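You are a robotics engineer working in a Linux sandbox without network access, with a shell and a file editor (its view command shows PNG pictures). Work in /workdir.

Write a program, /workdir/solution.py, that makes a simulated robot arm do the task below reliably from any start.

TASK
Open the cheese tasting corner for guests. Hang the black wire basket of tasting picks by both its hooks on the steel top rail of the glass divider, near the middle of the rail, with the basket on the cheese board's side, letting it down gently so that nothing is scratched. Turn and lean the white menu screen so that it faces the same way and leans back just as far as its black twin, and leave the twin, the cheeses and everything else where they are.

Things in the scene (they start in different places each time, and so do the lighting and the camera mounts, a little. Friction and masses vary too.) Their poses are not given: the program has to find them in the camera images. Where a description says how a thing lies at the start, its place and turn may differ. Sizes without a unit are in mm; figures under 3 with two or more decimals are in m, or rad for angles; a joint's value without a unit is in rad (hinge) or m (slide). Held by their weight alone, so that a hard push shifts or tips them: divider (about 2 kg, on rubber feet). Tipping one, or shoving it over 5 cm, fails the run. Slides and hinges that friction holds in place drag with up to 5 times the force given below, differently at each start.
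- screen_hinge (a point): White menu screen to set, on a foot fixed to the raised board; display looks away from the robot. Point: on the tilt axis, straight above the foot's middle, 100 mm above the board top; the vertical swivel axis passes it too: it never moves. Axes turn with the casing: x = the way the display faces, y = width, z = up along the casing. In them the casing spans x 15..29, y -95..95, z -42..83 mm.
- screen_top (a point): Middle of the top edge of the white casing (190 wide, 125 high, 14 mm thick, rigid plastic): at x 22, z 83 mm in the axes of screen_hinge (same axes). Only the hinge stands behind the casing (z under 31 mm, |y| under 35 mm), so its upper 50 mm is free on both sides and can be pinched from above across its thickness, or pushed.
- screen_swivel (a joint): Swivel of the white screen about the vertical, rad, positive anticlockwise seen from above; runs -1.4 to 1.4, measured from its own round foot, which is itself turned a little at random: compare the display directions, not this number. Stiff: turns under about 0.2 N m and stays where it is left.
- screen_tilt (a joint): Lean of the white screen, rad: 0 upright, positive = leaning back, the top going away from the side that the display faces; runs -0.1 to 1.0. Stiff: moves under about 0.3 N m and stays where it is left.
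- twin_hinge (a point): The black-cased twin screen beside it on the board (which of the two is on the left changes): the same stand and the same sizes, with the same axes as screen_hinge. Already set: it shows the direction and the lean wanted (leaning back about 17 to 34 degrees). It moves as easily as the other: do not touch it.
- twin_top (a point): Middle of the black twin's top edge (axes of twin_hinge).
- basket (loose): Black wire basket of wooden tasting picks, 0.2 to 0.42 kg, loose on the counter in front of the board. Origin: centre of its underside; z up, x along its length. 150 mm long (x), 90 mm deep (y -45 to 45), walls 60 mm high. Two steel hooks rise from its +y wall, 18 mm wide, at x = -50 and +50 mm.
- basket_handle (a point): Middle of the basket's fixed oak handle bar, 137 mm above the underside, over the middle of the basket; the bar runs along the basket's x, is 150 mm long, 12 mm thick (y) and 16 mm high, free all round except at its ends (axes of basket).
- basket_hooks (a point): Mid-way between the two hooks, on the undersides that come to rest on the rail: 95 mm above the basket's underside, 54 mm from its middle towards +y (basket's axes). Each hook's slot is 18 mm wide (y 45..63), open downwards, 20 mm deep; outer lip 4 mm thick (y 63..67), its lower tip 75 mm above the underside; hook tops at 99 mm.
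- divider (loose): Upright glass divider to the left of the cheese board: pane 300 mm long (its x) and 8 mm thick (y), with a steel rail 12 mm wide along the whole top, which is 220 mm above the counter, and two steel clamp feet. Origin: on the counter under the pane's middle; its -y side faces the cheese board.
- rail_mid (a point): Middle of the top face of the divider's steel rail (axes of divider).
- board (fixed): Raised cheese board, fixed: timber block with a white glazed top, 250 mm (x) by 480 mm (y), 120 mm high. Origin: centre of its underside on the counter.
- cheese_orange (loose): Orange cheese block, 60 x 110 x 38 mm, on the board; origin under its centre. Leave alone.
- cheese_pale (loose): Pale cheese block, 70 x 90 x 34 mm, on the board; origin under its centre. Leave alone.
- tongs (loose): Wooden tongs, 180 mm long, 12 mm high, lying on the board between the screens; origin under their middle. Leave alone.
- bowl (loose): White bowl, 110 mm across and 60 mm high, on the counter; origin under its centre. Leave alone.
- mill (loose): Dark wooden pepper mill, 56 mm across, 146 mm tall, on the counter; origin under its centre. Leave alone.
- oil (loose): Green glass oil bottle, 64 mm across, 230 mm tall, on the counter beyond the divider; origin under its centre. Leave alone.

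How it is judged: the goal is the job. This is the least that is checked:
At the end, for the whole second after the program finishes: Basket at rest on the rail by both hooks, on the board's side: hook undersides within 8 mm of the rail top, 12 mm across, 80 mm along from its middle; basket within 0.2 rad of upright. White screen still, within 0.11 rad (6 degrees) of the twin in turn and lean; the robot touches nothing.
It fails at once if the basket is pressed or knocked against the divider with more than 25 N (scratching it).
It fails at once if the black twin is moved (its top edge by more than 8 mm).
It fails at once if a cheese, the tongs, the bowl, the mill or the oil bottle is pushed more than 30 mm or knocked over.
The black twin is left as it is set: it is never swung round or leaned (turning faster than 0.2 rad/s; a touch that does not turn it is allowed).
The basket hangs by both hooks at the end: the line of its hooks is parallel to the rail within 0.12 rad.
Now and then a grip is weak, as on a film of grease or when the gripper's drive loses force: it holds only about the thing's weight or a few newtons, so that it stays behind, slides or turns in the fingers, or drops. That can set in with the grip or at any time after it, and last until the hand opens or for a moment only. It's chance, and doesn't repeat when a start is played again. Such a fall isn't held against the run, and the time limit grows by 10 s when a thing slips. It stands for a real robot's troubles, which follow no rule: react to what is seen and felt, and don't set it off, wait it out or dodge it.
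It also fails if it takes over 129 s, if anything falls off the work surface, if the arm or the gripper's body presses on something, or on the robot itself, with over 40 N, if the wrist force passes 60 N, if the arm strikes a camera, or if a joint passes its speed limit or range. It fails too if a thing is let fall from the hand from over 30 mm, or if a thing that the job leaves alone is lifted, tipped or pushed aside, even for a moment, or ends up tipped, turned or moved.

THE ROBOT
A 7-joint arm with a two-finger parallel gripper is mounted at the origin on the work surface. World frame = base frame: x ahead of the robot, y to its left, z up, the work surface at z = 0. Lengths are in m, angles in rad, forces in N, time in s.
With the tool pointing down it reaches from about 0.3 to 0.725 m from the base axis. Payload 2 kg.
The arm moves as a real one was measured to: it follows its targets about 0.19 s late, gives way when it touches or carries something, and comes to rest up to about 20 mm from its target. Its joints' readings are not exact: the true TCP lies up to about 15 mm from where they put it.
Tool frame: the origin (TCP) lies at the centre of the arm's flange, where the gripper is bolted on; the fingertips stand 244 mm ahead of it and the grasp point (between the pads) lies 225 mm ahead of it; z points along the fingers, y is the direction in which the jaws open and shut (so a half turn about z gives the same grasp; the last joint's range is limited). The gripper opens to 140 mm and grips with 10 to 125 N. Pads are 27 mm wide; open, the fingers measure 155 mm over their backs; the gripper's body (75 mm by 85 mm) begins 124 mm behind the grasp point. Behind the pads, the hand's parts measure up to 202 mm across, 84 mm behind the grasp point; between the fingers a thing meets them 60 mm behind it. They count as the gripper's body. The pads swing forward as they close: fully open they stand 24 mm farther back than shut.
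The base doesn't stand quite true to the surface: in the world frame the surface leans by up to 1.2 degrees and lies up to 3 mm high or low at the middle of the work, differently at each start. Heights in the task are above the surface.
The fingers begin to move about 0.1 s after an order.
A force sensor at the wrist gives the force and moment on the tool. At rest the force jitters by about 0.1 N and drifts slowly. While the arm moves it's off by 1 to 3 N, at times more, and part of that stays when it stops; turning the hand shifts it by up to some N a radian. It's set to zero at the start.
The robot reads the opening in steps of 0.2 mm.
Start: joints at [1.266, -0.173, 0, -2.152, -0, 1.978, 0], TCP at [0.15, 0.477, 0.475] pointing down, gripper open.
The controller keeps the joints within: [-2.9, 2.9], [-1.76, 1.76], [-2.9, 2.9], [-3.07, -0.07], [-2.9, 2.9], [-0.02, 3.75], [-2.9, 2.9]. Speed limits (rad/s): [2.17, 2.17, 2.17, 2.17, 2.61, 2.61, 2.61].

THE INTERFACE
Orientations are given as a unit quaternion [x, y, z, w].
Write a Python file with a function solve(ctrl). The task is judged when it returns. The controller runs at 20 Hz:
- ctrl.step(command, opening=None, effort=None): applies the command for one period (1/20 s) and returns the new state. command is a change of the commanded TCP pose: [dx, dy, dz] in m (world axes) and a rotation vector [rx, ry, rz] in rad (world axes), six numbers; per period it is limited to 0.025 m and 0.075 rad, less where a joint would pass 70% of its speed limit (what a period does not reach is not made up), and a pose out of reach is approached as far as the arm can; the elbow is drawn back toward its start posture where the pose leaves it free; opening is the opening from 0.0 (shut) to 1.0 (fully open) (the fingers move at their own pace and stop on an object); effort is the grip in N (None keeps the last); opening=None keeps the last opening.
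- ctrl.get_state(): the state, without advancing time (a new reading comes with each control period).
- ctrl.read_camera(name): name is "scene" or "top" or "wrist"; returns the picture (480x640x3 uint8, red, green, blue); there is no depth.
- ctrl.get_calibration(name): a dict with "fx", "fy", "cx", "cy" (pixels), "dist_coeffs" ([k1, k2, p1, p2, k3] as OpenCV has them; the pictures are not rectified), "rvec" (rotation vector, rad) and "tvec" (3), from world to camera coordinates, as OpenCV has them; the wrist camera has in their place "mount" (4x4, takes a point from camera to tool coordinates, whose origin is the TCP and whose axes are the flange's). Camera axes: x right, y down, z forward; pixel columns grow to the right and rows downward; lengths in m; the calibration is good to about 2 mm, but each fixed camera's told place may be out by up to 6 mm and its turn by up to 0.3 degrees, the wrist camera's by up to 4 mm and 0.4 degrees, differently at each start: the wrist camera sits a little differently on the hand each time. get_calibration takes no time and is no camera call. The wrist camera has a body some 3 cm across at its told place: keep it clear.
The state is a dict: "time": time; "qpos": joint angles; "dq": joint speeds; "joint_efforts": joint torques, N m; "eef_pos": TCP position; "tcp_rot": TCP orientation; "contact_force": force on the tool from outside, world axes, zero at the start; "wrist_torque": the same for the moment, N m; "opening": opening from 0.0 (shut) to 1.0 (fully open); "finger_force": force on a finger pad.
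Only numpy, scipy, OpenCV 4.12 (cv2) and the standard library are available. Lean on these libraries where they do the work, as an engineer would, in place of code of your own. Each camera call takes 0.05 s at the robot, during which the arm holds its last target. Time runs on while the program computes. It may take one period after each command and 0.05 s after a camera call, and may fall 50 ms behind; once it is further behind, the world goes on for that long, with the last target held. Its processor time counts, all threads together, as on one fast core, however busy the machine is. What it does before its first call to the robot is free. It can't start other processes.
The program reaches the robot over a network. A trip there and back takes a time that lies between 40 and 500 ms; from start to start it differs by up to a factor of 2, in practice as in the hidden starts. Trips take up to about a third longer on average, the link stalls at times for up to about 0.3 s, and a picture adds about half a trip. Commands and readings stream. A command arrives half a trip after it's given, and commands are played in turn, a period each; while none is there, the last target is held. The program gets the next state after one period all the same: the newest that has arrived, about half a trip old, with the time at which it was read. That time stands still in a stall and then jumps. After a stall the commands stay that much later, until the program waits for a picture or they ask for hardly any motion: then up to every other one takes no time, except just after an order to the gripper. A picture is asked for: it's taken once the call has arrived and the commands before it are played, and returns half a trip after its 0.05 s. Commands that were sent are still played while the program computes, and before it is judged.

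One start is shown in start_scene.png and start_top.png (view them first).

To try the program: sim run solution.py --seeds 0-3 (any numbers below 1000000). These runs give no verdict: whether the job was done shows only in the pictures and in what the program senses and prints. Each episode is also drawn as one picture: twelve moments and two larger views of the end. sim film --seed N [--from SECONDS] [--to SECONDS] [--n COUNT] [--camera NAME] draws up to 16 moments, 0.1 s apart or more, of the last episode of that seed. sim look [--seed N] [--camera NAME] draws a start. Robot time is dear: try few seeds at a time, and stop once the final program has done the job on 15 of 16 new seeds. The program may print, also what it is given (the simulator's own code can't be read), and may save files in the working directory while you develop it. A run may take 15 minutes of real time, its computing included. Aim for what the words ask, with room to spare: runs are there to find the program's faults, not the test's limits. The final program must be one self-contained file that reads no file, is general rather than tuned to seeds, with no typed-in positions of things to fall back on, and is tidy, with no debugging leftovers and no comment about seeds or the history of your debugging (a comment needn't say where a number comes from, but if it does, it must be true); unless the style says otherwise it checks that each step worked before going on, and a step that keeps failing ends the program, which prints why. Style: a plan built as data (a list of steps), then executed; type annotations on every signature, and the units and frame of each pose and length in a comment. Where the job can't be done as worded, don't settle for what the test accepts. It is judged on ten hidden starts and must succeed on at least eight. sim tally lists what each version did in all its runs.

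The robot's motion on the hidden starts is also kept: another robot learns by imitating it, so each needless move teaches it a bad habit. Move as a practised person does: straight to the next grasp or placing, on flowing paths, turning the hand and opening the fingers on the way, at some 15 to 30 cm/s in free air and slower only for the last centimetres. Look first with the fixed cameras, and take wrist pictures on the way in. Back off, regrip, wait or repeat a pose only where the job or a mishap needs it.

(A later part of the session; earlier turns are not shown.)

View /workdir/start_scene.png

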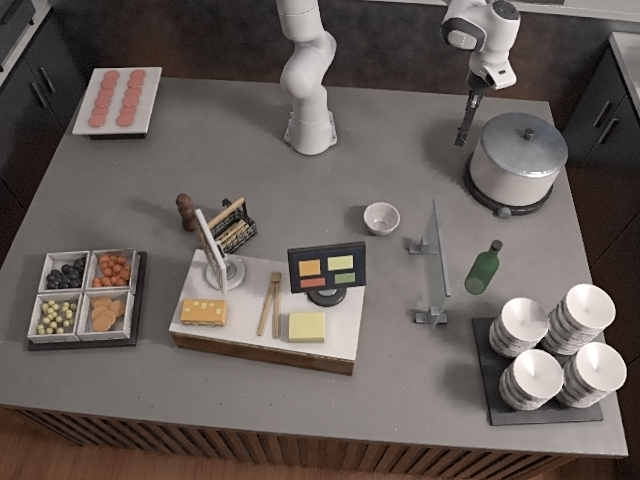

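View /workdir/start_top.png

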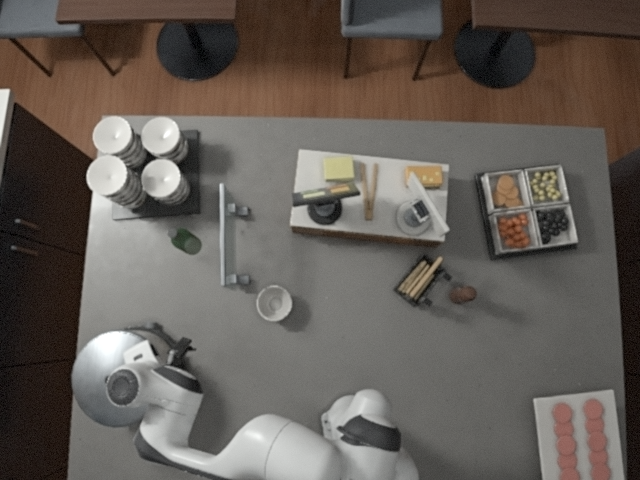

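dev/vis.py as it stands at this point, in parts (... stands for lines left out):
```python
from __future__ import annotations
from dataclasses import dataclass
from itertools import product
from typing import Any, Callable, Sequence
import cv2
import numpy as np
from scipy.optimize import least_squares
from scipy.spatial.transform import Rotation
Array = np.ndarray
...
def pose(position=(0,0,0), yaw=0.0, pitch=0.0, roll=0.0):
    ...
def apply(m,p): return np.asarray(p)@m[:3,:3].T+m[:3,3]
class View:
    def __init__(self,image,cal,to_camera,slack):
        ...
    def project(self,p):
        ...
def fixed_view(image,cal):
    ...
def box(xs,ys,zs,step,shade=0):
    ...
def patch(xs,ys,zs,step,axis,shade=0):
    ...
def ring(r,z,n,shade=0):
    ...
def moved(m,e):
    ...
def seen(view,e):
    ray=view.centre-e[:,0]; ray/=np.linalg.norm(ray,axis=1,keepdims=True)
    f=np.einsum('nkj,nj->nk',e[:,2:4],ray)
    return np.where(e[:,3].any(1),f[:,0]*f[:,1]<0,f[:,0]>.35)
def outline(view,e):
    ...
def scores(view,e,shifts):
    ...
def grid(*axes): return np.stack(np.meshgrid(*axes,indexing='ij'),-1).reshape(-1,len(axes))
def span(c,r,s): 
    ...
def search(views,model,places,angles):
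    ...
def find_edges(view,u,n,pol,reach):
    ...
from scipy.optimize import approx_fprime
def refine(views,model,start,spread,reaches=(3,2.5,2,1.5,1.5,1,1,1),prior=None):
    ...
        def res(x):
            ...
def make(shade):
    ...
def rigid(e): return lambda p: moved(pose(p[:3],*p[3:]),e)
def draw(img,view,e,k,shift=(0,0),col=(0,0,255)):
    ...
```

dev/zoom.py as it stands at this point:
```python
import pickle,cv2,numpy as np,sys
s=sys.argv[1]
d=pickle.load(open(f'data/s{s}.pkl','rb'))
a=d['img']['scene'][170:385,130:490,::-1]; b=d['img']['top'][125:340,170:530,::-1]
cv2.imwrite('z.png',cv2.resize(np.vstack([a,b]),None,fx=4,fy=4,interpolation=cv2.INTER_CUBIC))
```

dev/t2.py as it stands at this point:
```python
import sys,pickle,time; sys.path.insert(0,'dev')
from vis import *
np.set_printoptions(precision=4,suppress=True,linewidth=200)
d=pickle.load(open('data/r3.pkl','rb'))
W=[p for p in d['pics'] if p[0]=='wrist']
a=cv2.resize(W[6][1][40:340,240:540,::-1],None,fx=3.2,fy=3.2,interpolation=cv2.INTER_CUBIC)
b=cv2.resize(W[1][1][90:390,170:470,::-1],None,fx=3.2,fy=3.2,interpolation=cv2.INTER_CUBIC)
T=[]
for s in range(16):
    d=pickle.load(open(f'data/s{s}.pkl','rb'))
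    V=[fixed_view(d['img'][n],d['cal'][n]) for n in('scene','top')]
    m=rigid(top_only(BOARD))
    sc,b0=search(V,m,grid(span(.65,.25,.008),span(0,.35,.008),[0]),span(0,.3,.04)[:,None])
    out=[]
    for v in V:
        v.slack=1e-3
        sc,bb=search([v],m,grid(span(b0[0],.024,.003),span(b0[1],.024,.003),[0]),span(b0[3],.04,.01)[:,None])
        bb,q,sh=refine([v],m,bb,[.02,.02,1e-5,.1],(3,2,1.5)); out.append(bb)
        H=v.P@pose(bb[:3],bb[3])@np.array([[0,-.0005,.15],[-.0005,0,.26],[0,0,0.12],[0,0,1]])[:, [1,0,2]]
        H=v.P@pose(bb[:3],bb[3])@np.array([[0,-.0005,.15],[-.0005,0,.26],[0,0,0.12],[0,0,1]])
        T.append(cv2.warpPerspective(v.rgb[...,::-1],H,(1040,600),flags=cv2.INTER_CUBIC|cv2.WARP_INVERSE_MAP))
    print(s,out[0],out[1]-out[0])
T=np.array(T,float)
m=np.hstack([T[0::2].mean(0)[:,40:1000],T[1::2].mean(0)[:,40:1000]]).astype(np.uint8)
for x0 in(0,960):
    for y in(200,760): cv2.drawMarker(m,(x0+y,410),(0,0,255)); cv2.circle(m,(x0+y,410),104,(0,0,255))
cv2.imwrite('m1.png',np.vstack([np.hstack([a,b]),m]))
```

```bash
cd /workdir; cat > solution.py <<'E'
"""Open the cheese tasting corner: hang the basket on the rail, set the white screen like its twin.

Things are found by matching their edges in the two fixed pictures, and again in wrist pictures on
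the way in. The job is the list PLAN at the end of the file; solve() executes it.

Conventions: lengths in m, angles in rad, forces in N, times in s, world frame, unless noted.
A "pose" is [x, y, z, yaw, pitch, roll]; a "frame" is the same as a 4x4 matrix (own -> parent).
The hand's frame has its origin at the grasp point, z towards the wrist and y along the jaws'
travel, so a hand pointing down has no pitch or roll.
"""
from __future__ import annotations

from dataclasses import dataclass
from itertools import product
from typing import Any, Callable, Sequence

import cv2
import numpy as np
from scipy.interpolate import BPoly
from scipy.ndimage import convolve1d
from scipy.optimize import approx_fprime
from scipy.spatial.distance import cdist
from scipy.spatial.transform import Rotation

Array = np.ndarray
Numbers = Sequence[float] | Array
Model = Callable[[Array], Array]  # parameters (x, y, z, angles...) -> edges in the world

cv2.setNumThreads(1)


class StepFailed(Exception):
    """A step did not work; the message says why."""


# --------------------------------------------------------------------------------- geometry

def frame(pose: Numbers) -> Array:
    """The frame of a pose (m, rad); angles left out are zero."""
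    matrix = np.eye(4)
    matrix[:3, :3] = Rotation.from_euler("ZYX", [*pose[3:], 0, 0, 0][:3]).as_matrix()
    matrix[:3, 3] = pose[:3]
    return matrix


def wrap(angle: float) -> float:
    """The same angle within -pi..pi."""
    return (angle + np.pi) % (2 * np.pi) - np.pi


def pose_of(matrix: Array) -> Array:
    """The pose (m, rad) of a frame."""
    return np.r_[matrix[:3, 3], Rotation.from_matrix(matrix[:3, :3]).as_euler("ZYX")]


def apply(matrix: Array, points: Numbers) -> Array:
    """Points (m) taken from a frame's own axes to its parent's."""
    return np.asarray(points) @ matrix[:3, :3].T + matrix[:3, 3]


def span(middle: float, reach: float, step: float) -> Array:
    """Evenly spaced values covering middle +- reach."""
    count = int(np.ceil(reach / step - 1e-9))
    return middle + step * np.arange(-count, count + 1)


def grid(*axes: Numbers) -> Array:
    """All combinations of the axes' values, one to a row."""
    return np.stack(np.meshgrid(*axes, indexing="ij"), -1).reshape(-1, len(axes))


# ----------------------------------------------------------------------------- edge models
# Edges are arrays (n, 5, 3). Each sample holds its point (m), its tangent, the normals of the two
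# faces that meet there (the second is zero on a flat patch) and the direction in which the picture
# gets brighter (zero if unknown). The builders take mm, in the thing's own axes.

BRIGHT, DARK, ANY = 1, -1, 0  # a part's shade against its surroundings


def box(xs: Numbers, ys: Numbers, zs: Numbers, step: float, shade: int) -> Array:
    """The edges of a box, sampled every `step` mm."""
    limits, axes, samples = np.array([xs, ys, zs], float), np.eye(3), []
    for a, i, j in product(range(3), (0, 1), (0, 1)):
        b, c = (a + 1) % 3, (a + 2) % 3
        count = int(np.ceil(np.ptp(limits[a]) / step))
        first, second = axes[b] * (2 * i - 1), axes[c] * (2 * j - 1)
        for along in np.linspace(*limits[a], 2 * count + 1)[1::2]:
            point = axes[a] * along + axes[b] * limits[b, i] + axes[c] * limits[c, j]
            samples.append([point / 1000, axes[a], first, second, -shade * (first + second)])
    return np.array(samples)


def patch(xs: Numbers, ys: Numbers, zs: Numbers, step: float, shade: int) -> Array:
    """The outline of a flat rectangle (mm) that faces along the axis in which it has no extent."""
    axis = int(np.argmin(np.ptp([xs, ys, zs], axis=1)))
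    edges = box(xs, ys, zs, step, shade)
    edges = edges[edges[:, 2:4, axis].max(1) > 0]
    edges[:, 2], edges[:, 3], edges[:, 4, axis] = np.eye(3)[axis], 0, 0
    return edges


def ring(radius: float, height: float, shade: int) -> Array:
    """The rounded rim of a level disc (mm)."""
    up, samples = np.array([0.0, 0.0, 1.0]), []
    for angle in np.linspace(0, 2 * np.pi, 40, endpoint=False):
        out = np.array([np.cos(angle), np.sin(angle), 0.0])
        samples.append([(radius * out + height * up) / 1000, np.cross(up, out),
                        (out + up) / np.sqrt(2), np.zeros(3), -shade * out])
    return np.array(samples)


def moved(matrix: Array, edges: Array) -> Array:
    """Edges taken from a frame's own axes to its parent's."""
    result = (edges.reshape(-1, 3) @ matrix[:3, :3].T).reshape(edges.shape)
    result[:, 0] += matrix[:3, 3]
    return result


def rigid(*parts: Array) -> Model:
    """A rigid thing; its parameters are its pose."""
    edges = np.concatenate(parts)
    return lambda pose: moved(frame(pose), edges)


def casing_frame(screen: Array) -> Array:
    """The frame of a screen's hinge, from [x, y, z, turn, lean] (m, rad, world)."""
    return frame([*screen[:4], -screen[4]])


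def screen_model(shade: int, *marks: Array) -> Model:
    """A screen on its foot; its parameters are [x, y, z, turn, lean] of its hinge."""
    casing = np.concatenate([box((15, 29), (-95, 95), (-42, 83), 8, shade), *marks])
    foot = ring(53, -95, shade)
    return lambda screen: np.concatenate([moved(casing_frame(screen), casing),
                                          moved(frame(screen[:3]), foot)])


# The menu's four tiles and the dark display: y and z limits (mm, hinge axes), measured in pictures.
TILES = [patch((29.5, 29.5), ys, zs, 8, BRIGHT) for ys, zs in (
    ((-69.6, -18.7), (9.6, 53.3)), ((0.2, 61.1), (18.0, 55.9)),
    ((-69.8, -8.8), (-25.0, -2.3)), ((15.7, 66.2), (-24.2, 4.1)))]
DISPLAY = patch((29.5, 29.5), (-88, 88), (-35, 76), 8, DARK)
EITHER_SCREEN = screen_model(ANY, *TILES)
WHITE_SCREEN = screen_model(ANY, *TILES, DISPLAY)
TWIN_SCREEN = screen_model(DARK, *TILES)
BOARD = rigid(patch((-125, 125), (-240, 240), (120, 120), 20, BRIGHT))
RAIL = rigid(box((-150, 150), (-6, 6), (-14, 0), 6, ANY))  # origin: middle of the rail's top
BASKET = rigid(box((-75, 75), (-6, 6), (129, 145), 8, BRIGHT),
               box((-75, 75), (-45, 45), (0, 60), 10, DARK),
               *(patch((x - 9, x + 9), (41, 67), (99, 99), 5, DARK) for x in (-50, 50)))

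HINGE_HEIGHT = 0.220  # m above the counter
RAIL_HEIGHT = 0.220  # m above the counter
RAIL_HALF_WIDTH = 0.006  # m
HOOK_HEIGHT = 0.095  # m, the hooks' undersides in the basket's axes
HOOK_WALL = 0.045  # m, y of the slots' inner side in the basket's axes
SLOT_DEPTH = 0.020  # m
HANDLE_GRASP = 0.130  # m, height of the grasp point in the basket's axes
CASING_GRASP = (0.022, 0.0, 0.066)  # m, the grasp point in the hinge's axes


# ------------------------------------------------------------------------------------ vision

class View:
    """An undistorted picture with its camera's place, prepared for edge matching."""

    def __init__(self, image: Array, calibration: dict[str, Any], to_camera: Array,
                 blur: float) -> None:
        """to_camera: frame taking world to camera axes; blur: tolerance of the search (px)."""
        self.matrix = np.array([[calibration["fx"], 0, calibration["cx"]],
                                [0, calibration["fy"], calibration["cy"]], [0, 0, 1]])
        self.to_camera = to_camera
        self.hidden = np.zeros(image.shape[:2], np.uint8)
        image = cv2.undistort(image, self.matrix, np.asarray(calibration["dist_coeffs"]))
        smooth = cv2.GaussianBlur(image.astype(np.float32), (0, 0), 0.7)
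        # Channels: brightness, red against blue, green against the rest.
        self.tone = cv2.transform(smooth, np.array([[1 / 3] * 3, [1, 0, -1], [-0.5, 1, -0.5]]))
        gx, gy = (cv2.Sobel(self.tone, -1, *order, scale=1 / 8) for order in ((1, 0), (0, 1)))
        xx, yy, xy = (cv2.transform(a, np.ones((1, 3))) for a in (gx * gx, gy * gy, gx * gy))
        # Cosine and sine of twice the gradient's direction, fading out where it is faint.
        power = xx + yy + 3.5 ** 2
        self.grain = cv2.GaussianBlur(cv2.merge([(xx - yy) / power, 2 * xy / power]), (0, 0), blur)

    def rays(self, points: Array) -> Array:
        """Homogeneous pixel coordinates of world points (m)."""
        return apply(self.to_camera, points) @ self.matrix.T

    def project(self, points: Array) -> Array:
        """Pixels of world points (m)."""
        rays = self.rays(points)
        return rays[..., :2] / rays[..., 2:]

    def hide(self, corners: Array) -> None:
        """Ignore the part of the picture covered by a convex body (corners in m, world)."""
        cv2.fillConvexPoly(self.hidden, cv2.convexHull(self.project(corners).astype(np.int32)), 1)
        self.grain[self.hidden > 0] = 0

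    def facing(self, edges: Array) -> Array:
        """Which samples lie on a silhouette, or on a patch that is not seen edge-on."""
        sight = np.linalg.inv(self.to_camera)[:3, 3] - edges[:, 0]
        sight /= np.linalg.norm(sight, axis=1, keepdims=True)
        cosines = np.einsum("nkj,nj->nk", edges[:, 2:4], sight)
        return np.where(edges[:, 3].any(1), cosines.prod(1) < 0, cosines[:, 0] > 0.35)

    def shown(self, edges: Array) -> Array:
        """Which samples face the camera, lie in the picture and are not hidden."""
        pixels = self.project(edges[:, 0]).astype(np.float32)
        hidden = cv2.remap(self.hidden, pixels[None], None, cv2.INTER_NEAREST, borderValue=1)
        return self.facing(edges) & (hidden[0] == 0)

    def outline(self, edges: Array) -> tuple[Array, Array, Array]:
        """The samples' pixels, unit normals in the picture and signs of brightening along these."""
        pixels = self.project(edges[:, 0])
        tangents, brighter = (self.project(edges[:, 0] + 1e-3 * edges[:, k]) - pixels for k in (1, 4))
        normals = tangents[:, ::-1] * [1, -1] / (np.linalg.norm(tangents, axis=1)[:, None] + 1e-12)
        return pixels, normals, np.sign((brighter * normals).sum(1)) * edges[:, 4].any(1)

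    def agreement(self, edges: Array, middle: Array, shifts: Array) -> Array:
        """How well the edges lie along the picture's (-1..1) at each of middle + shifts (m)."""
        edges = moved(frame(middle), edges)
        edges = edges[self.facing(edges)]
        nx, ny = self.outline(edges)[1].T
        wanted = np.stack([nx * nx - ny * ny, 2 * nx * ny], 1).astype(np.float32)
        rays = self.rays(edges[:, 0]).astype(np.float32)
        steps = (self.rays(shifts) - self.rays(np.zeros(3))).astype(np.float32)
        u, v, depth = (steps[:, k, None] + rays[:, k] for k in range(3))
        grain = cv2.remap(self.grain, u / depth, v / depth, cv2.INTER_NEAREST)
        return grain.reshape(len(shifts), -1) @ wanted.ravel() / len(edges)

    def nearest_edges(self, edges: Array, reach: float) -> tuple[Array, Array, Array]:
        """For each sample, the edge within about `reach` px: pixel, normal and weight (0..1)."""
        pixels, normals, signs = self.outline(edges)
        offsets = span(0, 2 * reach + 1, 0.5)
        across = pixels[:, None] + offsets[:, None] * normals[:, None]
        along = normals[:, None, ::-1] * [1.5, -1.5]
        profile = sum(cv2.remap(self.tone, (across + k * along).astype(np.float32), None,
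                                cv2.INTER_LINEAR, borderMode=cv2.BORDER_REPLICATE)
                      for k in (-1, 0, 1)) / 3
        change = profile[:, 2:] - profile[:, :-2]
        slope = np.linalg.norm(change, axis=2) * (change[..., 0] * signs[:, None] >= 0)
        before, peak, after, offsets = slope[:, :-2], slope[:, 1:-1], slope[:, 2:], offsets[2:-2]
        merit = (peak >= before) * (peak > after) * peak / (peak + 40)
        best = np.arange(len(edges)), (merit * np.exp(-0.5 * (offsets / reach) ** 2)).argmax(1)
        before, peak, after = before[best], peak[best], after[best]
        between = 0.25 * (before - after) / np.minimum(before - 2 * peak + after, -1e-9)
        offset = offsets[best[1]] + np.clip(between, -0.5, 0.5)
        weight = (merit[best] > 0) * peak ** 2 / (peak ** 2 + 36) * np.exp(-(offset / reach / 2) ** 2)
        return pixels + offset[:, None] * normals, normals, weight


def search(views: Sequence[View], model: Model, places: Array, angles: Array) -> Array:
    """The parameters that match best among all places (m, world) and rows of angles."""
    middle = places.mean(0)
    scores = np.array([sum(view.agreement(model(np.r_[0, 0, 0, turn]), middle, places - middle)
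                           for view in views) for turn in angles])
    turn, place = np.unravel_index(scores.argmax(), scores.shape)
    return np.r_[places[place], angles[turn]]


def refine(views: Sequence[View], model: Model, start: Array, spread: Numbers,
           expected: Array | None = None) -> tuple[Array, float]:
    """Fit a model's parameters to the edges; also give the share of its outline that was found.

    The parameters are drawn towards `expected` (default: `start`) with standard deviation `spread`.
    """
    expected = start if expected is None else expected
    scaled = (start - expected) / spread
    found = 0.0
    for reach in (3, 2.5, 2, 1.5, 1.5, 1, 1):
        edges = model(expected + scaled * spread)
        matches = [(view, shown, *view.nearest_edges(edges[shown], reach))
                   for view in views if (shown := view.shown(edges)).any()]
        if not matches:
            break

        def misfit(trial: Array) -> Array:
            points = model(expected + trial * spread)[:, 0]
            return np.concatenate([trial] + [
                ((view.project(points[shown]) - pixels) * normals).sum(1) * np.sqrt(weights) / 0.7
                for view, shown, pixels, normals, weights in matches])

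        scaled = scaled - np.linalg.lstsq(approx_fprime(scaled, misfit, 1e-4), misfit(scaled))[0]
        found = float(np.concatenate([match[-1] for match in matches]).mean())
    return expected + scaled * spread, found


def sure(name: str, fit: tuple[Array, float], least: float = 0.4) -> Array:
    """The fitted parameters, if enough of the thing's outline was found."""
    if fit[1] < least:
        raise StepFailed(f"cannot make out the {name} ({fit[1]:.0%} of its outline found)")
    return fit[0]


# ------------------------------------------------------------------------------------- robot

PERIOD = 0.05  # s
FULL_OPENING = 0.140  # m
TOOL_IN_HAND = frame([0, 0, 0.225, 0, 0, np.pi])  # the TCP's frame in the hand's axes
FAST, APPROACH, SLOW, CREEP = 0.28, 0.10, 0.03, 0.007  # m/s
TURN_RATE = 1.3  # rad/s, the hand's fastest turn
WRIST_RANGE = 2.65  # rad, how far the last joint is willingly turned
FORCE_LIMIT = 35.0  # N, at which any move is given up


def wrist_angle(hand: Array) -> float:
    """About where the last joint stands for a hand pose (world)."""
    return wrap(np.arctan2(hand[1], hand[0]) - hand[3])


def hand_pose(matrix: Array) -> Array:
    """The pose of a hand frame (world), its yaw counted so that the last joint never wraps."""
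    pose = pose_of(matrix)
    pose[3] = np.arctan2(pose[1], pose[0]) - wrist_angle(pose)
    return pose


def curve(*controls: Array) -> Array:
    """Poses along the Bezier curve with these control poses."""
    return BPoly(np.array(controls)[:, None], [0, 1])(np.linspace(0, 1, 40))


def raised(pose: Array, height: float) -> Array:
    """A pose moved up by `height` (m)."""
    return pose + [0, 0, height, 0, 0, 0]


class Robot:
    """The arm, gripper and cameras. Poses are the hand's, in the world as the joints tell it."""

    def __init__(self, ctrl: Any) -> None:
        self.ctrl = ctrl
        self.state: dict[str, Any] = ctrl.get_state()
        self.goal = self.pose  # where the hand should be now
        self.trim = np.zeros(6)  # added to the goal to make up for friction and sag
        self.sent = frame(self.goal) @ TOOL_IN_HAND  # the commanded TCP frame
        self.history = [(self.goal, self.trim)] * 40  # one entry a period
        self.forces = [np.zeros(3)] * 4  # N, world, one entry a period
        self.opening, self.effort = FULL_OPENING, 40.0  # as ordered: m, N
        self.trip = 0.5  # s, network round trip; lowered as pictures show it to be less

    @property
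    def pose(self) -> Array:
        """The hand's pose as last read."""
        tool = frame(self.state["eef_pos"])
        tool[:3, :3] = Rotation.from_quat(self.state["tcp_rot"]).as_matrix()
        return hand_pose(tool @ np.linalg.inv(TOOL_IN_HAND))

    @property
    def gap(self) -> float:
        """The distance between the pads (m)."""
        return self.state["opening"] * FULL_OPENING

    @property
    def force(self) -> Array:
        """The outside force on the hand (N, world), smoothed."""
        return np.mean(self.forces[-4:], axis=0)

    @property
    def lag(self) -> int:
        """Periods from giving a command to reading its effect."""
        return round((self.trip + 0.22) / PERIOD)

    def tick(self, goal: Array, servo: Numbers | None = None) -> None:
        """Aim at a pose for one period, trimming out the error on the axes marked in `servo`."""
        if servo is not None:
            # The reading answers an earlier goal, and does not yet show the trim added since.
            earlier = np.array([entry[0] for entry in self.history[-self.lag - 4:-self.lag + 3]])
            errors = earlier - self.pose
            error = errors[np.linalg.norm(errors[:, :3], axis=1).argmin()]
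            pending = self.trim - self.history[-self.lag][1]
            most = np.repeat([0.025, 0.08], 3)
            self.trim = np.clip(self.trim + 0.15 * np.asarray(servo) * (error - pending), -most, most)
        self.goal = goal
        self.history.append((goal, self.trim))
        wanted = frame(goal + self.trim) @ TOOL_IN_HAND
        shift = wanted[:3, 3] - self.sent[:3, 3]
        turn = Rotation.from_matrix(wanted[:3, :3] @ self.sent[:3, :3].T).as_rotvec()
        command = np.r_[shift, turn] / max(1, np.linalg.norm(shift) / 0.024, np.linalg.norm(turn) / 0.072)
        self.sent[:3, 3] += command[:3]
        self.sent[:3, :3] = Rotation.from_rotvec(command[3:]).as_matrix() @ self.sent[:3, :3]
        self.state = self.ctrl.step(command, opening=self.opening / FULL_OPENING, effort=self.effort)
        self.forces.append(np.asarray(self.state["contact_force"]))

    def move(self, *legs: tuple[Array, float], servo: Numbers | None = None,
             until: Callable[[], bool] = lambda: False, turn_rate: float = TURN_RATE) -> bool:
        """Follow legs (one pose or several, speed in m/s) in one flowing motion.

        Returns True if `until` came true, which ends the motion.
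        """
        poses = np.vstack([self.goal] + [leg[0] for leg in legs])
        speeds = np.concatenate([np.full(len(np.atleast_2d(path)), speed) for path, speed in legs])
        steps = np.diff(poses, axis=0)
        times = np.r_[0, np.cumsum(np.maximum(np.linalg.norm(steps[:, :3], axis=1) / speeds,
                                              np.linalg.norm(steps[:, 3:], axis=1) / turn_rate))]
        half = 6 if speeds.max() > APPROACH else 4  # periods, half the time taken to change speed
        clock = np.arange(1 - half, times[-1] / PERIOD + half) * PERIOD
        track = np.stack([np.interp(clock, times, column) for column in poses.T], 1)
        window = np.hanning(2 * half + 1)
        for goal in convolve1d(track, window / window.sum(), axis=0, mode="nearest"):
            self.tick(goal, servo)
            if np.linalg.norm(self.force) > FORCE_LIMIT:
                self.relax()
                raise StepFailed("the hand met something hard")
            if until():
                return True
        return False

    def hold(self, seconds: float, servo: Numbers | None = None,
             until: Callable[[], bool] = lambda: False) -> bool:
        """Keep the goal for a time; returns True if `until` came true, which ends the wait."""
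        for _ in range(round(seconds / PERIOD)):
            if until():
                return True
            self.tick(self.goal, servo)
        return until()

    def near(self, tolerance: Numbers) -> bool:
        """Whether the hand is within `tolerance` (m, rad) of its goal along each of its own axes."""
        error = pose_of(np.linalg.inv(frame(self.goal)) @ frame(self.pose))
        return bool(np.all(np.abs(error) < tolerance))

    def drop_trim(self) -> None:
        """Start afresh from the pose now commanded, which does not change."""
        self.goal, self.trim = self.goal + self.trim, np.zeros(6)

    def relax(self) -> None:
        """Stop pushing: make the pose where the hand is the goal."""
        self.drop_trim()
        for goal in np.linspace(self.goal, self.pose, 6)[1:]:
            self.tick(goal)

    def picture(self, camera: str) -> Array:
        """Take a picture, learning the network's delay from the time that takes."""
        before = self.ctrl.get_state()["time"]
        image = self.ctrl.read_camera(camera)
        self.state = self.ctrl.get_state()
        waited = self.state["time"] - before
        if before > 0:
            self.trip = min(self.trip, max(0.04, (waited - PERIOD) / 1.5))
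        self.history += [(self.goal, self.trim)] * round(waited / PERIOD)
        return image

    def fixed_view(self, camera: str) -> View:
        """A picture from a fixed camera, placed as its calibration says."""
        calibration = self.ctrl.get_calibration(camera)
        to_camera = frame(calibration["tvec"])
        to_camera[:3, :3] = Rotation.from_rotvec(calibration["rvec"]).as_matrix()
        return View(self.picture(camera), calibration, to_camera, blur=1.0)

    def wrist_view(self) -> View:
        """A wrist picture, taken once the arm has caught up, with the fingers masked out."""
        self.hold(0.3)
        image = self.picture("wrist")
        calibration, hand = self.ctrl.get_calibration("wrist"), frame(self.pose)
        view = View(image, calibration, np.linalg.inv(hand @ TOOL_IN_HAND @ calibration["mount"]), 2.0)
        inner = self.gap / 2
        for side in (-1, 1):  # pads and linkages: m, hand's axes
            view.hide(apply(hand, grid((-0.017, 0.017), side * np.array([inner + 0.003, inner + 0.014]),
                                       (-0.022, 0.06))))
            view.hide(apply(hand, grid((-0.018, 0.018), side * np.array([inner + 0.003, inner + 0.05]),
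                                       (0.035, 0.13))))
        view.hide(apply(hand, grid((-0.04, 0.04), (-0.07, 0.07), (0.118, 0.13))))
        return view


# --------------------------------------------------------------------------------------- job

ALL_AXES, SIDEWAYS = (1, 1, 1, 1, 1, 1), (1, 1, 0, 1, 1, 1)  # pose entries to servo
HANDLE_OPENING, CASING_OPENING = 0.050, 0.060  # m between the pads on the way in and out
HANDLE_GRIP, CASING_GRIP = 70.0, 110.0  # N
HELD = 0.005  # m, the pads are farther apart than this on the handle or the casing
LOOK_HEIGHT = 0.085  # m above a grasp, where the wrist picture is taken
RAIL_GAP = 0.0025  # m left between the rail and the inner side of the hooks' slots
SCREEN_TOLERANCE = 0.03  # rad, in turn and in lean


class Job:
    """What is known about the scene, and the steps of the plan."""

    basket: Array  # [x, y, z, yaw] of the basket where it stands
    rail: Array  # [x, y, z, yaw] of the middle of the rail's top
    white: Array  # [x, y, z, turn, lean] of the white screen's hinge
    twin: Array  # the same for the twin
    scene_to_camera: Array  # frame taking the world to the scene camera's axes, after alignment
    white_in_scene: Array  # the white screen as the scene camera places it
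    grip: Array  # the hand's frame in the axes of the thing it holds or reaches for
    rail_view: View  # the first wrist picture of the rail

    def __init__(self, ctrl: Any) -> None:
        self.robot = Robot(ctrl)
        self.basket_strayed = False

    # ---- looking

    def survey(self) -> None:
        """Find the board, the screens, the rail and the basket with the fixed cameras."""
        views = [self.robot.fixed_view("scene"), self.robot.fixed_view("top")]
        board = self.align_on_board(views)
        self.scene_to_camera = views[0].to_camera

        # One screen stands on each half of the board; the twin's foot is the darker.
        screens = [search(views, EITHER_SCREEN,
                          apply(board, grid(span(-0.05, 0.035, 0.005), span(side * 0.14, 0.03, 0.005),
                                            [HINGE_HEIGHT])),
                          grid(span(0, 1.5, 0.07), span(0.3, 0.4, 0.08))) for side in (-1, 1)]
        foot = ring(42, -92, ANY)[:, 0]
        twin, white = sorted(screens, key=lambda screen: np.median(
            views[1].tone[(*views[1].project(foot + screen[:3]).astype(int).T[::-1], 0)]))
        spread = [0.02, 0.02, 0.001, 0.2, 0.2]
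        self.twin = sure("twin", refine(views[:1], TWIN_SCREEN, twin, spread))
        self.white = self.white_in_scene = sure("white screen", refine(views, WHITE_SCREEN, white, spread))

        # The rail is to the left of the board, the basket between the board and the robot.
        spread = [0.02, 0.02, 0.005, 0.1]
        places = grid(span(-0.13, 0.18, 0.012), span(0.45, 0.15, 0.003), [RAIL_HEIGHT])
        rail = search(views, RAIL, apply(board, places), grid(span(0, 0.35, 0.02)))
        self.rail = sure("rail", refine(views, RAIL, rail, spread))
        places = grid(span(-0.28, 0.11, 0.007), span(0, 0.26, 0.007), [0])
        self.basket = self.find_basket(views, apply(board, places), span(0, np.pi / 2, 0.1), 0.3)

    @staticmethod
    def align_on_board(views: Sequence[View]) -> Array:
        """Shift the fixed views until they agree on the board, and return its frame (world)."""
        within_reach = grid(span(0.65, 0.2, 0.008), span(0, 0.35, 0.008), [0])
        rough = search(views, BOARD, within_reach, grid(span(0, 0.32, 0.04)))
        places = grid(span(rough[0], 0.024, 0.003), span(rough[1], 0.024, 0.003), [0])
        fits = [sure("board", refine([view], BOARD,
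                                     search([view], BOARD, places, grid(span(rough[3], 0.04, 0.01))),
                                     [0.02, 0.02, 1e-5, 0.1])) for view in views]
        board = frame(np.mean(fits, axis=0))
        for view, fit in zip(views, fits):
            view.to_camera = view.to_camera @ frame(fit) @ np.linalg.inv(board)
        return board

    @staticmethod
    def find_basket(views: Sequence[View], places: Array, yaws: Array, least: float) -> Array:
        """The standing basket's [x, y, z, yaw], its hooks being looked for on both sides."""
        fits = [refine(views, BASKET, search(views, BASKET, places, grid(yaws + half_turn)),
                       [0.02, 0.02, 0.008, 0.1]) for half_turn in (0, np.pi)]
        return sure("basket", max(fits, key=lambda fit: fit[1]), least)

    def find_in_hand(self, view: View) -> None:
        """Measure how the basket sits between the pads: it may have slid or swung."""
        hand = frame(self.robot.pose)
        half_turn = np.pi * (self.grip[0, 0] < 0)
        handle = frame([0, 0, -HANDLE_GRASP, half_turn])

        def held(offset: Array) -> Array:
            return frame([*(offset[:3] + hand[:3, 3]), 0]) @ upright @ frame([0, 0, 0, *offset[3:]]) @ handle

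        upright = frame([0, 0, 0, *self.robot.pose[3:]])
        edges = BASKET(np.zeros(4))
        model: Model = lambda offset: moved(held(offset), edges)
        places = grid(span(0, 0.024, 0.003), span(0, 0.006, 0.002), span(-0.01, 0.025, 0.005))
        rough = search([view], model, places @ upright[:3, :3].T, grid([0], span(0, 0.4, 0.04), [0]))
        offset = sure("basket in the hand", refine([view], model, rough, [0.01, 0.01, 0.01, 0.02, 0.1, 0.02]))
        self.grip = np.linalg.inv(held(offset)) @ hand

    def screen_error(self, view: View) -> Array:
        """How far the white screen must still turn and lean (rad), by the scene camera."""
        place = self.white_in_scene[:3]
        places = grid(span(place[0], 0.008, 0.002), span(place[1], 0.008, 0.002), [HINGE_HEIGHT])
        rough = search([view], WHITE_SCREEN, places, grid(span(self.twin[3] - 0.3, 1.0, 0.05), span(0.35, 0.4, 0.05)))
        screen = sure("white screen", refine([view], WHITE_SCREEN, rough, [0.01, 0.01, 0.001, 0.2, 0.2]))
        return self.twin[3:] - screen[3:]

    def scene_view(self) -> View:
        """A new picture from the scene camera, aligned as in the survey."""
        view = self.robot.fixed_view("scene")
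        view.to_camera = self.scene_to_camera
        return view

    # ---- gripping

    def choose_grip(self, grips: Sequence[Array], stations: Sequence[Array]) -> None:
        """Take the grip that turns the hand least while its thing passes the stations (frames)."""
        def cost(grip: Array) -> float:
            hands = [hand_pose(station @ grip) for station in stations]
            turning = np.abs(np.diff([self.robot.goal[3]] + [hand[3] for hand in hands])).sum()
            return turning + 100 * sum(max(0, abs(wrist_angle(hand)) - WRIST_RANGE) for hand in hands)

        self.grip = min(grips, key=cost)

    def pinch(self, grasp: Array, effort: float) -> None:
        """Come down along the fingers to a grasp pose (world) and close on what is there."""
        robot = self.robot
        entry = hand_pose(frame(grasp) @ frame([0, 0, 0.055]))
        end = hand_pose(frame(grasp) @ frame([0, 0, 0.015]))
        level = robot.force
        if robot.move((curve(robot.goal, entry, entry, end), APPROACH), (grasp, 2 * SLOW), servo=ALL_AXES,
                      until=lambda: np.linalg.norm(robot.force - level) > 8):
            self.let_go(robot.opening, LOOK_HEIGHT / 2)
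            raise StepFailed("the fingers bumped into something")
        robot.hold(1.5, ALL_AXES, lambda: robot.near([0.006, 0.004, 0.005, 0.04, 0.04, 0.04]))
        opening, robot.opening, robot.effort = robot.opening, 0.0, effort
        if not robot.hold(1.2 + robot.trip, until=lambda: robot.state["finger_force"] > effort / 2
                          and robot.gap < 0.018) or robot.gap < HELD:
            self.let_go(opening, 0.0)
            raise StepFailed("the grip did not take hold")

    def let_go(self, opening: float, distance: float) -> None:
        """Open the fingers (m) and draw them back by `distance` (m) along their own line."""
        robot = self.robot
        robot.opening = opening
        robot.relax()
        if not robot.hold(1.5, until=lambda: robot.gap > 0.025):
            raise StepFailed("the fingers do not open")
        if distance:
            robot.move((hand_pose(frame(robot.goal) @ frame([0, 0, distance])), 1.5 * APPROACH))

    # ---- the basket

    def hanging(self, gap: float, height: float) -> Array:
        """The basket's frame (world), `gap` (m) clear of the rail and `height` (m) above hanging."""
        return frame(self.rail) @ frame([0, -(HOOK_WALL + RAIL_HALF_WIDTH + gap), height - HOOK_HEIGHT])

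    def hooks_at(self) -> Array:
        """The held basket's pose against hanging with no gap (rail's axes)."""
        basket = frame(self.robot.pose) @ np.linalg.inv(self.grip)
        hooks = frame([0, HOOK_WALL + RAIL_HALF_WIDTH, HOOK_HEIGHT])
        return pose_of(np.linalg.inv(frame(self.rail)) @ basket @ hooks)

    def basket_lost(self) -> bool:
        """Whether the pads have closed on nothing; if so, note where the basket fell from."""
        if self.robot.gap < HELD and not self.basket_strayed:
            fell = pose_of(frame(self.robot.pose) @ np.linalg.inv(self.grip))
            self.basket = np.r_[fell[:2], self.basket[2], fell[3]]
            self.basket_strayed = True
        return self.basket_strayed

    def check_holding(self) -> None:
        """Fail if the basket has left the hand."""
        if self.basket_lost():
            raise BasketLost("the basket slipped out of the fingers")

    def handle_grasp(self) -> Array:
        """The hand's pose (world) on the standing basket's handle."""
        self.choose_grip([frame([0, 0, HANDLE_GRASP, yaw]) for yaw in (0, np.pi)],
                         [frame(self.basket), self.hanging(0.02, 0)])
        return hand_pose(frame(self.basket) @ self.grip)

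    def reach_basket(self) -> None:
        """Bring the hand over the basket and place it with the wrist camera."""
        robot = self.robot
        robot.drop_trim()
        robot.opening = HANDLE_OPENING
        if self.basket_strayed:
            robot.move((raised(self.handle_grasp(), 0.2), FAST))
            x, y, z, _ = self.basket
            places = grid(span(x, 0.14, 0.005), span(y, 0.14, 0.005), [z])
            self.basket = self.find_basket([robot.wrist_view()], places, span(0, np.pi / 2, 0.06), 0.45)
            self.basket_strayed = False
        look = raised(self.handle_grasp(), LOOK_HEIGHT)
        arch = min(0.06, np.linalg.norm(look[:2] - robot.goal[:2]) / 4)
        robot.move((curve(robot.goal, raised((robot.goal + look) / 2, arch), raised(look, arch), look), FAST))
        x, y, z, yaw = self.basket
        places = grid(span(x, 0.03, 0.003), span(y, 0.03, 0.003), span(z, 0.012, 0.012))
        self.basket = self.find_basket([robot.wrist_view()], places, span(yaw, 0.12, 0.04), 0.4)

    def grip_basket(self) -> None:
        """Take the basket by the middle of its handle."""
        grasp = self.handle_grasp()
        if abs(grasp[3] - self.robot.goal[3]) > 0.5:
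            self.robot.move((raised(grasp, LOOK_HEIGHT), FAST))
        self.pinch(grasp, HANDLE_GRIP)

    def screen_clearance(self, hands: Array) -> float:
        """The least distance (m, seen from above) from the carried basket to either screen."""
        screens = np.vstack([EITHER_SCREEN(screen)[::2, 0] for screen in (self.white, self.twin)])
        outline = moved(np.linalg.inv(self.grip), BASKET(np.zeros(4))[::4])[:, 0]
        swept = np.vstack([apply(frame(hand), outline) for hand in hands])
        return float(cdist(swept[:, :2], screens[:, :2]).min())

    def carry_basket(self) -> None:
        """Lift the basket and bring it, round the screens, to a little short of the rail."""
        robot = self.robot
        robot.drop_trim()
        room = self.screen_clearance(hand_pose(self.hanging(0, 0) @ self.grip)[None])
        end = hand_pose(self.hanging(np.clip(room / 2, 0.02, 0.032), 0.055) @ self.grip)
        start = raised(robot.goal, 0.015)
        top = np.r_[start[0] - 0.03, start[1], end[2] + 0.02, start[3:]]
        wanted = min(0.045, self.screen_clearance(end[None]) - 0.003)
        for detour in np.arange(0, 0.25, 0.02):  # m towards the robot
            late = end - [detour, max(0.0, 0.06 - detour / 2), 0, 0, 0, 0]
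            path = curve(start, top, top - [detour / 2, 0, 0, 0, 0, 0], late, late, end)
            if self.screen_clearance(path[10::2]) > wanted:
                break
        robot.move((start, APPROACH), (path[:-4], FAST), (path[-4:], APPROACH), until=self.basket_lost)
        self.check_holding()

    def offer_hooks(self) -> None:
        """Find the rail with the wrist camera and bring the hooks over it."""
        robot = self.robot
        view = self.rail_view = robot.wrist_view()
        self.check_holding()
        self.find_in_hand(view)
        places = apply(frame(self.rail), grid(span(0, 0.024, 0.006), span(0, 0.03, 0.001), [0]))
        rough = search([view], RAIL, places, grid(span(self.rail[3], 0.05, 0.01)))
        self.rail = sure("rail", refine([view], RAIL, rough, [0.02, 0.02, 0.005, 0.05]))
        gate = hand_pose(self.hanging(RAIL_GAP + 0.002, SLOT_DEPTH + 0.02) @ self.grip)
        robot.move((gate, 1.5 * SLOW), servo=ALL_AXES, until=self.basket_lost)
        robot.hold(robot.trip / 2, ALL_AXES)

        # A second picture, from here, fixes the rail's height by parallax.
        view = robot.wrist_view()
        self.check_holding()
        self.find_in_hand(view)
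        self.rail = sure("rail", refine([self.rail_view, view], RAIL, self.rail, [0.02, 0.02, 0.02, 0.05]))

    def lower_basket(self) -> None:
        """Let the hooks down on the rail until it takes the weight."""
        robot = self.robot

        def over(height: float) -> Array:
            return hand_pose(self.hanging(RAIL_GAP, height) @ self.grip)

        def lined_up() -> bool:
            _, y, _, yaw, _, _ = self.hooks_at()
            return abs(y + RAIL_GAP) + 0.05 * abs(yaw) < 0.002 or self.basket_lost()

        robot.move((over(SLOT_DEPTH + 0.008), SLOW), servo=ALL_AXES)
        robot.hold(3.0, ALL_AXES, lined_up)
        level = robot.force[2]

        def landed() -> bool:
            return robot.force[2] - level > 2.5 or self.basket_lost()

        felt = robot.move((over(0.002), 0.6 * SLOW), (over(-0.025), CREEP), servo=SIDEWAYS, until=landed)
        robot.hold(robot.lag * PERIOD / 2)
        height = self.hooks_at()[2]
        if abs(height) < SLOT_DEPTH / 2 and felt:
            return
        self.check_holding()
        robot.move((over(SLOT_DEPTH + 0.025), 2 * SLOW),
                   (hand_pose(self.hanging(0.025, 0.055) @ self.grip), 2 * SLOW))
        raise StepFailed(f"the hooks stopped {height * 1000:+.0f} mm from the rail's top")

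    def release_basket(self) -> None:
        """Let go of the handle."""
        self.let_go(HANDLE_OPENING, 0.0)

    # ---- the screen

    def casing_grasp(self) -> Array:
        """The hand's pose (world) on the white casing, leant sideways where the reach is long."""
        casing = casing_frame(self.white)
        place = apply(casing, CASING_GRASP)
        distance = np.linalg.norm(place[:2])
        outward = np.clip(2 * casing[:2, 1] @ place[:2] / distance, -1, 1)
        slant = frame([*CASING_GRASP, 0, 0, outward * np.clip(2.5 * (distance - 0.63), 0, 0.22)])
        self.choose_grip([slant @ frame([0, 0, 0, yaw]) for yaw in (np.pi / 2, -np.pi / 2)],
                         [casing, casing_frame(np.r_[self.white[:3], self.twin[3:]])])
        return hand_pose(casing @ self.grip)

    def reach_screen(self) -> None:
        """Bring the hand over the white screen and place it with the wrist camera."""
        robot = self.robot
        robot.drop_trim()
        robot.opening = CASING_OPENING
        look = frame(self.casing_grasp()) @ frame([0, 0, LOOK_HEIGHT])
        back = np.clip(2 * (np.linalg.norm(look[:2, 3]) - 0.67), 0, 0.15)  # rad, eases a long reach
        look = hand_pose(look @ frame([0, 0, 0, 0, 0, back * np.sign(look[0, 1])]))
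        if np.linalg.norm(look[:2] - robot.goal[:2]) > 0.08:
            clear = raised(robot.goal, 0.05)
            top = np.r_[clear[:2], look[2] + 0.045, clear[3:]]
            robot.move((clear, 1.5 * APPROACH), (curve(clear, top, top, raised(look, 0.035), look), FAST))
        else:
            robot.move((look, 1.5 * APPROACH))
        view = robot.wrist_view()
        x, y, z, turn, lean = self.white
        places = grid(span(x, 0.03, 0.003), span(y, 0.03, 0.003), span(z, 0.012, 0.012))
        rough = search([view], WHITE_SCREEN, places, grid(span(turn, 0.15, 0.03), span(lean, 0.08, 0.08)))
        self.white = sure("white screen", refine([view], WHITE_SCREEN, rough, [0.02, 0.02, 0.01, 0.1, 0.04]), 0.3)

    def grip_screen(self) -> None:
        """Pinch the white casing from above."""
        self.pinch(self.casing_grasp(), CASING_GRIP)

    def set_screen(self) -> None:
        """Swing the casing about its hinge until the scene camera shows it set like the twin."""
        robot = self.robot
        aim = self.white.copy()
        error = self.twin[3:] - aim[3:]
        error += 0.02 * np.sign(error)  # the arm gives way to the hinges' drag
        for _ in range(4):
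            arc = np.linspace(aim, aim := aim + [0, 0, 0, *error], 20)[1:]
            robot.move((np.array([hand_pose(casing_frame(screen) @ self.grip) for screen in arc]), APPROACH),
                       turn_rate=0.7, until=lambda: not HELD < robot.gap < 0.02)
            robot.hold(0.3)
            error = self.screen_error(self.scene_view())
            self.white[3:] = self.twin[3:] - error
            if np.abs(error).max() < SCREEN_TOLERANCE:
                return
            if np.abs(error).max() > 0.2 or not HELD < robot.gap < 0.02:
                break
        self.let_go(CASING_OPENING, 0.06)
        raise StepFailed(f"the casing does not follow the fingers (turn, lean left: {error.round(2)} rad)")

    def release_screen(self) -> None:
        """Let go of the casing, draw the hand clear and check that the screen stayed as set."""
        self.let_go(CASING_OPENING, LOOK_HEIGHT)
        error = self.screen_error(self.scene_view())
        self.white[3:] = self.twin[3:] - error
        if np.abs(error).max() > 2 * SCREEN_TOLERANCE:
            raise StepFailed(f"the screen moved on release (turn, lean left: {error.round(2)} rad)")
        print(f"white screen against its twin: turn {-error[0]:+.3f} rad, lean {-error[1]:+.3f} rad")


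class BasketLost(StepFailed):
    """The basket has left the hand and must be fetched again."""


# -------------------------------------------------------------------------------------- plan

@dataclass(frozen=True)
class Step:
    """One step of the plan, and the action from which to go on if it fails."""
    name: str
    action: Callable[[Job], None]
    retry_from: Callable[[Job], None]


PLAN = [
    Step("survey the counter", Job.survey, Job.survey),
    Step("reach for the basket", Job.reach_basket, Job.reach_basket),
    Step("grip the handle", Job.grip_basket, Job.reach_basket),
    Step("carry the basket", Job.carry_basket, Job.offer_hooks),
    Step("offer the hooks to the rail", Job.offer_hooks, Job.offer_hooks),
    Step("lower the basket", Job.lower_basket, Job.offer_hooks),
    Step("release the basket", Job.release_basket, Job.release_basket),
    Step("reach for the white screen", Job.reach_screen, Job.reach_screen),
    Step("grip the casing", Job.grip_screen, Job.reach_screen),
    Step("turn and lean the screen", Job.set_screen, Job.reach_screen),
    Step("release the screen", Job.release_screen, Job.reach_screen),
]
TRIES = 3  # of any one step


def solve(ctrl: Any) -> None:
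    """Execute the plan; a step that keeps failing ends the program."""
    job = Job(ctrl)
    actions = [step.action for step in PLAN]
    failures = [0] * len(PLAN)
    index = 0
    while index < len(PLAN):
        step = PLAN[index]
        try:
            step.action(job)
            print(f"{job.robot.state['time']:5.1f} s  done: {step.name}")
            index += 1
        except StepFailed as failure:
            failures[index] += 1
            print(f"{job.robot.state['time']:5.1f} s  failed to {step.name}: {failure}")
            if failures[index] >= TRIES:
                print(f"giving up: could not {step.name} in {TRIES} tries")
                return
            index = actions.index(Job.reach_basket if isinstance(failure, BasketLost) else step.retry_from)
E
cat > dev/off.py <<'E'
import sys,pickle,time; sys.path.insert(0,'.')
import solution as S, numpy as np, cv2
from solution import *
np.set_printoptions(precision=3,suppress=True,linewidth=200)
class Fake:
    def __init__(s,d): s.d=d
    def get_state(s): return s.d['s0']
    def get_calibration(s,n): return s.d['cal'][n]
    def read_camera(s,n): return s.d['img'][n]
def draw(im,v,e,k,col=(0,0,255)):
    for u in v.project(e[v.shown(e),0]): cv2.circle(im,(int((u[0]+.5)*k),int((u[1]+.5)*k)),1,col,-1)
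if __name__=='__main__':
  _r=S.refine; Q=[]
  def rr(*a,**k): r=_r(*a,**k); Q.append(round(r[1],2)); return r
  S.refine=rr; T=[]
  for s in range(16):
    d=pickle.load(open(f'data/s{s}.pkl','rb')); j=Job(Fake(d)); t=time.process_time(); Q.clear(); j.survey()
    print(s,'%.1f'%(time.process_time()-t),j.basket,j.rail,j.white[3:],j.twin[3:],Q)
E
OMP_NUM_THREADS=1 python3 dev/off.py; python3 -c "
import pickle,numpy as np
np.set_printoptions(precision=2,suppress=True)
d=pickle.load(open('data/r3.pkl','rb'))
from scipy.spatial.transform import Rotation as R
for p in d['pics']:
    s=p[3];m=R.from_quat(s['tcp_rot']).as_matrix();print(s['qpos'],round(np.arctan2(*s['eef_pos'][1::-1])-np.arctan2(m[1,0],m[0,0]),2))"; python3 --version
```

```text
0 6.7 [0.427 0.04  0.004 3.165] [ 0.55   0.388  0.221 -0.096] [-1.115  0.069] [-0.232  0.485] [0.77, 0.93, 0.78, 0.69, 0.71, 0.54, 0.68]
1 7.2 [0.444 0.046 0.008 4.809] [0.59  0.394 0.218 0.034] [-0.623 -0.013] [0.185 0.283] [0.62, 0.89, 0.82, 0.72, 0.51, 0.54, 0.54]
2 6.0 [ 0.484  0.056 -0.001  3.355] [0.543 0.403 0.215 0.05 ] [-0.883  0.038] [0.022 0.487] [0.74, 0.91, 0.79, 0.6, 0.6, 0.48, 0.59]
3 5.7 [ 0.452 -0.16  -0.007 -1.007] [0.574 0.424 0.219 0.035] [-0.833  0.099] [0.342 0.351] [0.74, 0.89, 0.78, 0.6, 0.66, 0.64, 0.57]
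4 6.0 [ 0.44  -0.021  0.008  3.475] [0.501 0.394 0.231 0.104] [-0.824  0.12 ] [-0.031  0.504] [0.76, 0.89, 0.81, 0.65, 0.6, 0.48, 0.64]
5 6.1 [ 0.392 -0.182  0.001  2.539] [ 0.471  0.295  0.212 -0.009] [-0.717  0.088] [0.186 0.36 ] [0.72, 0.84, 0.87, 0.7, 0.63, 0.6, 0.69]
6 5.9 [ 0.451 -0.17   0.002  2.569] [ 0.539  0.422  0.219 -0.024] [-0.612  0.07 ] [0.305 0.267] [0.77, 0.9, 0.78, 0.71, 0.69, 0.57, 0.65]
7 6.1 [ 0.449 -0.103 -0.001 -0.831] [ 0.546  0.324  0.216 -0.11 ] [-0.908 -0.023] [0.042 0.508] [0.76, 0.91, 0.78, 0.55, 0.66, 0.62, 0.52]
8 6.8 [ 0.481 -0.23   0.001 -0.856] [ 0.574  0.38   0.224 -0.095] [-0.929  0.094] [0.094 0.311] [0.73, 0.91, 0.81, 0.7, 0.76, 0.65, 0.58]
9 5.8 [ 0.48  -0.075  0.008  4.042] [ 0.528  0.446  0.219 -0.01 ] [-0.505  0.095] [0.222 0.326] [0.73, 0.88, 0.87, 0.62, 0.62, 0.5, 0.55]
10 6.0 [ 0.431 -0.114  0.012 -1.32 ] [0.526 0.378 0.224 0.086] [-0.756  0.022] [0.212 0.285] [0.73, 0.87, 0.78, 0.48, 0.56, 0.55, 0.44]
11 6.0 [ 0.427 -0.17  -0.003 -0.175] [ 0.514  0.42   0.227 -0.1  ] [-1.089  0.018] [0.161 0.429] [0.8, 0.91, 0.86, 0.7, 0.73, 0.58, 0.48]
12 6.1 [ 0.427 -0.078 -0.003 -0.129] [0.519 0.402 0.213 0.067] [-1.162  0.055] [0.039 0.395] [0.8, 0.91, 0.77, 0.6, 0.69, 0.51, 0.42]
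13 6.4 [ 0.456  0.013 -0.     2.798] [0.497 0.369 0.223 0.048] [-0.974  0.094] [0.091 0.372] [0.74, 0.92, 0.86, 0.62, 0.64, 0.48, 0.6]
14 5.8 [ 0.446 -0.011 -0.003  4.107] [0.494 0.443 0.209 0.113] [-0.571  0.05 ] [0.115 0.333] [0.72, 0.89, 0.79, 0.67, 0.66, 0.46, 0.49]
15 5.7 [ 0.446 -0.157 -0.003 -1.038] [ 0.582  0.352  0.214 -0.103] [-0.798 -0.033] [0.281 0.371] [0.65, 0.83, 0.84, 0.57, 0.73, 0.57, 0.54]
[ 1.27 -0.17  0.   -2.15 -0.    1.98 -0.  ] -0.0
[ 1.27 -0.17 -0.   -2.15 -0.    1.98 -0.  ] -0.0
[ 0.55 -0.43 -0.25 -2.07 -0.11  1.67  0.05] -0.05
[ 0.26  0.29 -0.14 -1.26  0.05  1.55 -0.63] -0.61
[-0.2  -0.   -0.19 -1.66  0.18  1.86 -2.26] -2.21
[-0.39 -0.24  0.04 -2.25 -0.01  2.02  0.47] 0.46
[-0.38 -0.19  0.03 -2.35 -0.01  2.17  0.47] 0.47
[-0.37 -0.12  0.02 -2.42 -0.01  2.31  0.48] 0.47
[ 0.43  0.33  0.12 -1.36 -0.05  1.72  0.34] 0.31
[ 0.52  0.35  0.02 -1.38 -0.03  1.73  0.33] 0.32
[ 0.52  0.35  0.02 -1.38 -0.03  1.73  0.33] 0.32
[ 0.52  0.35  0.02 -1.38 -0.03  1.73  0.33] 0.32
Python 3.13.15
```

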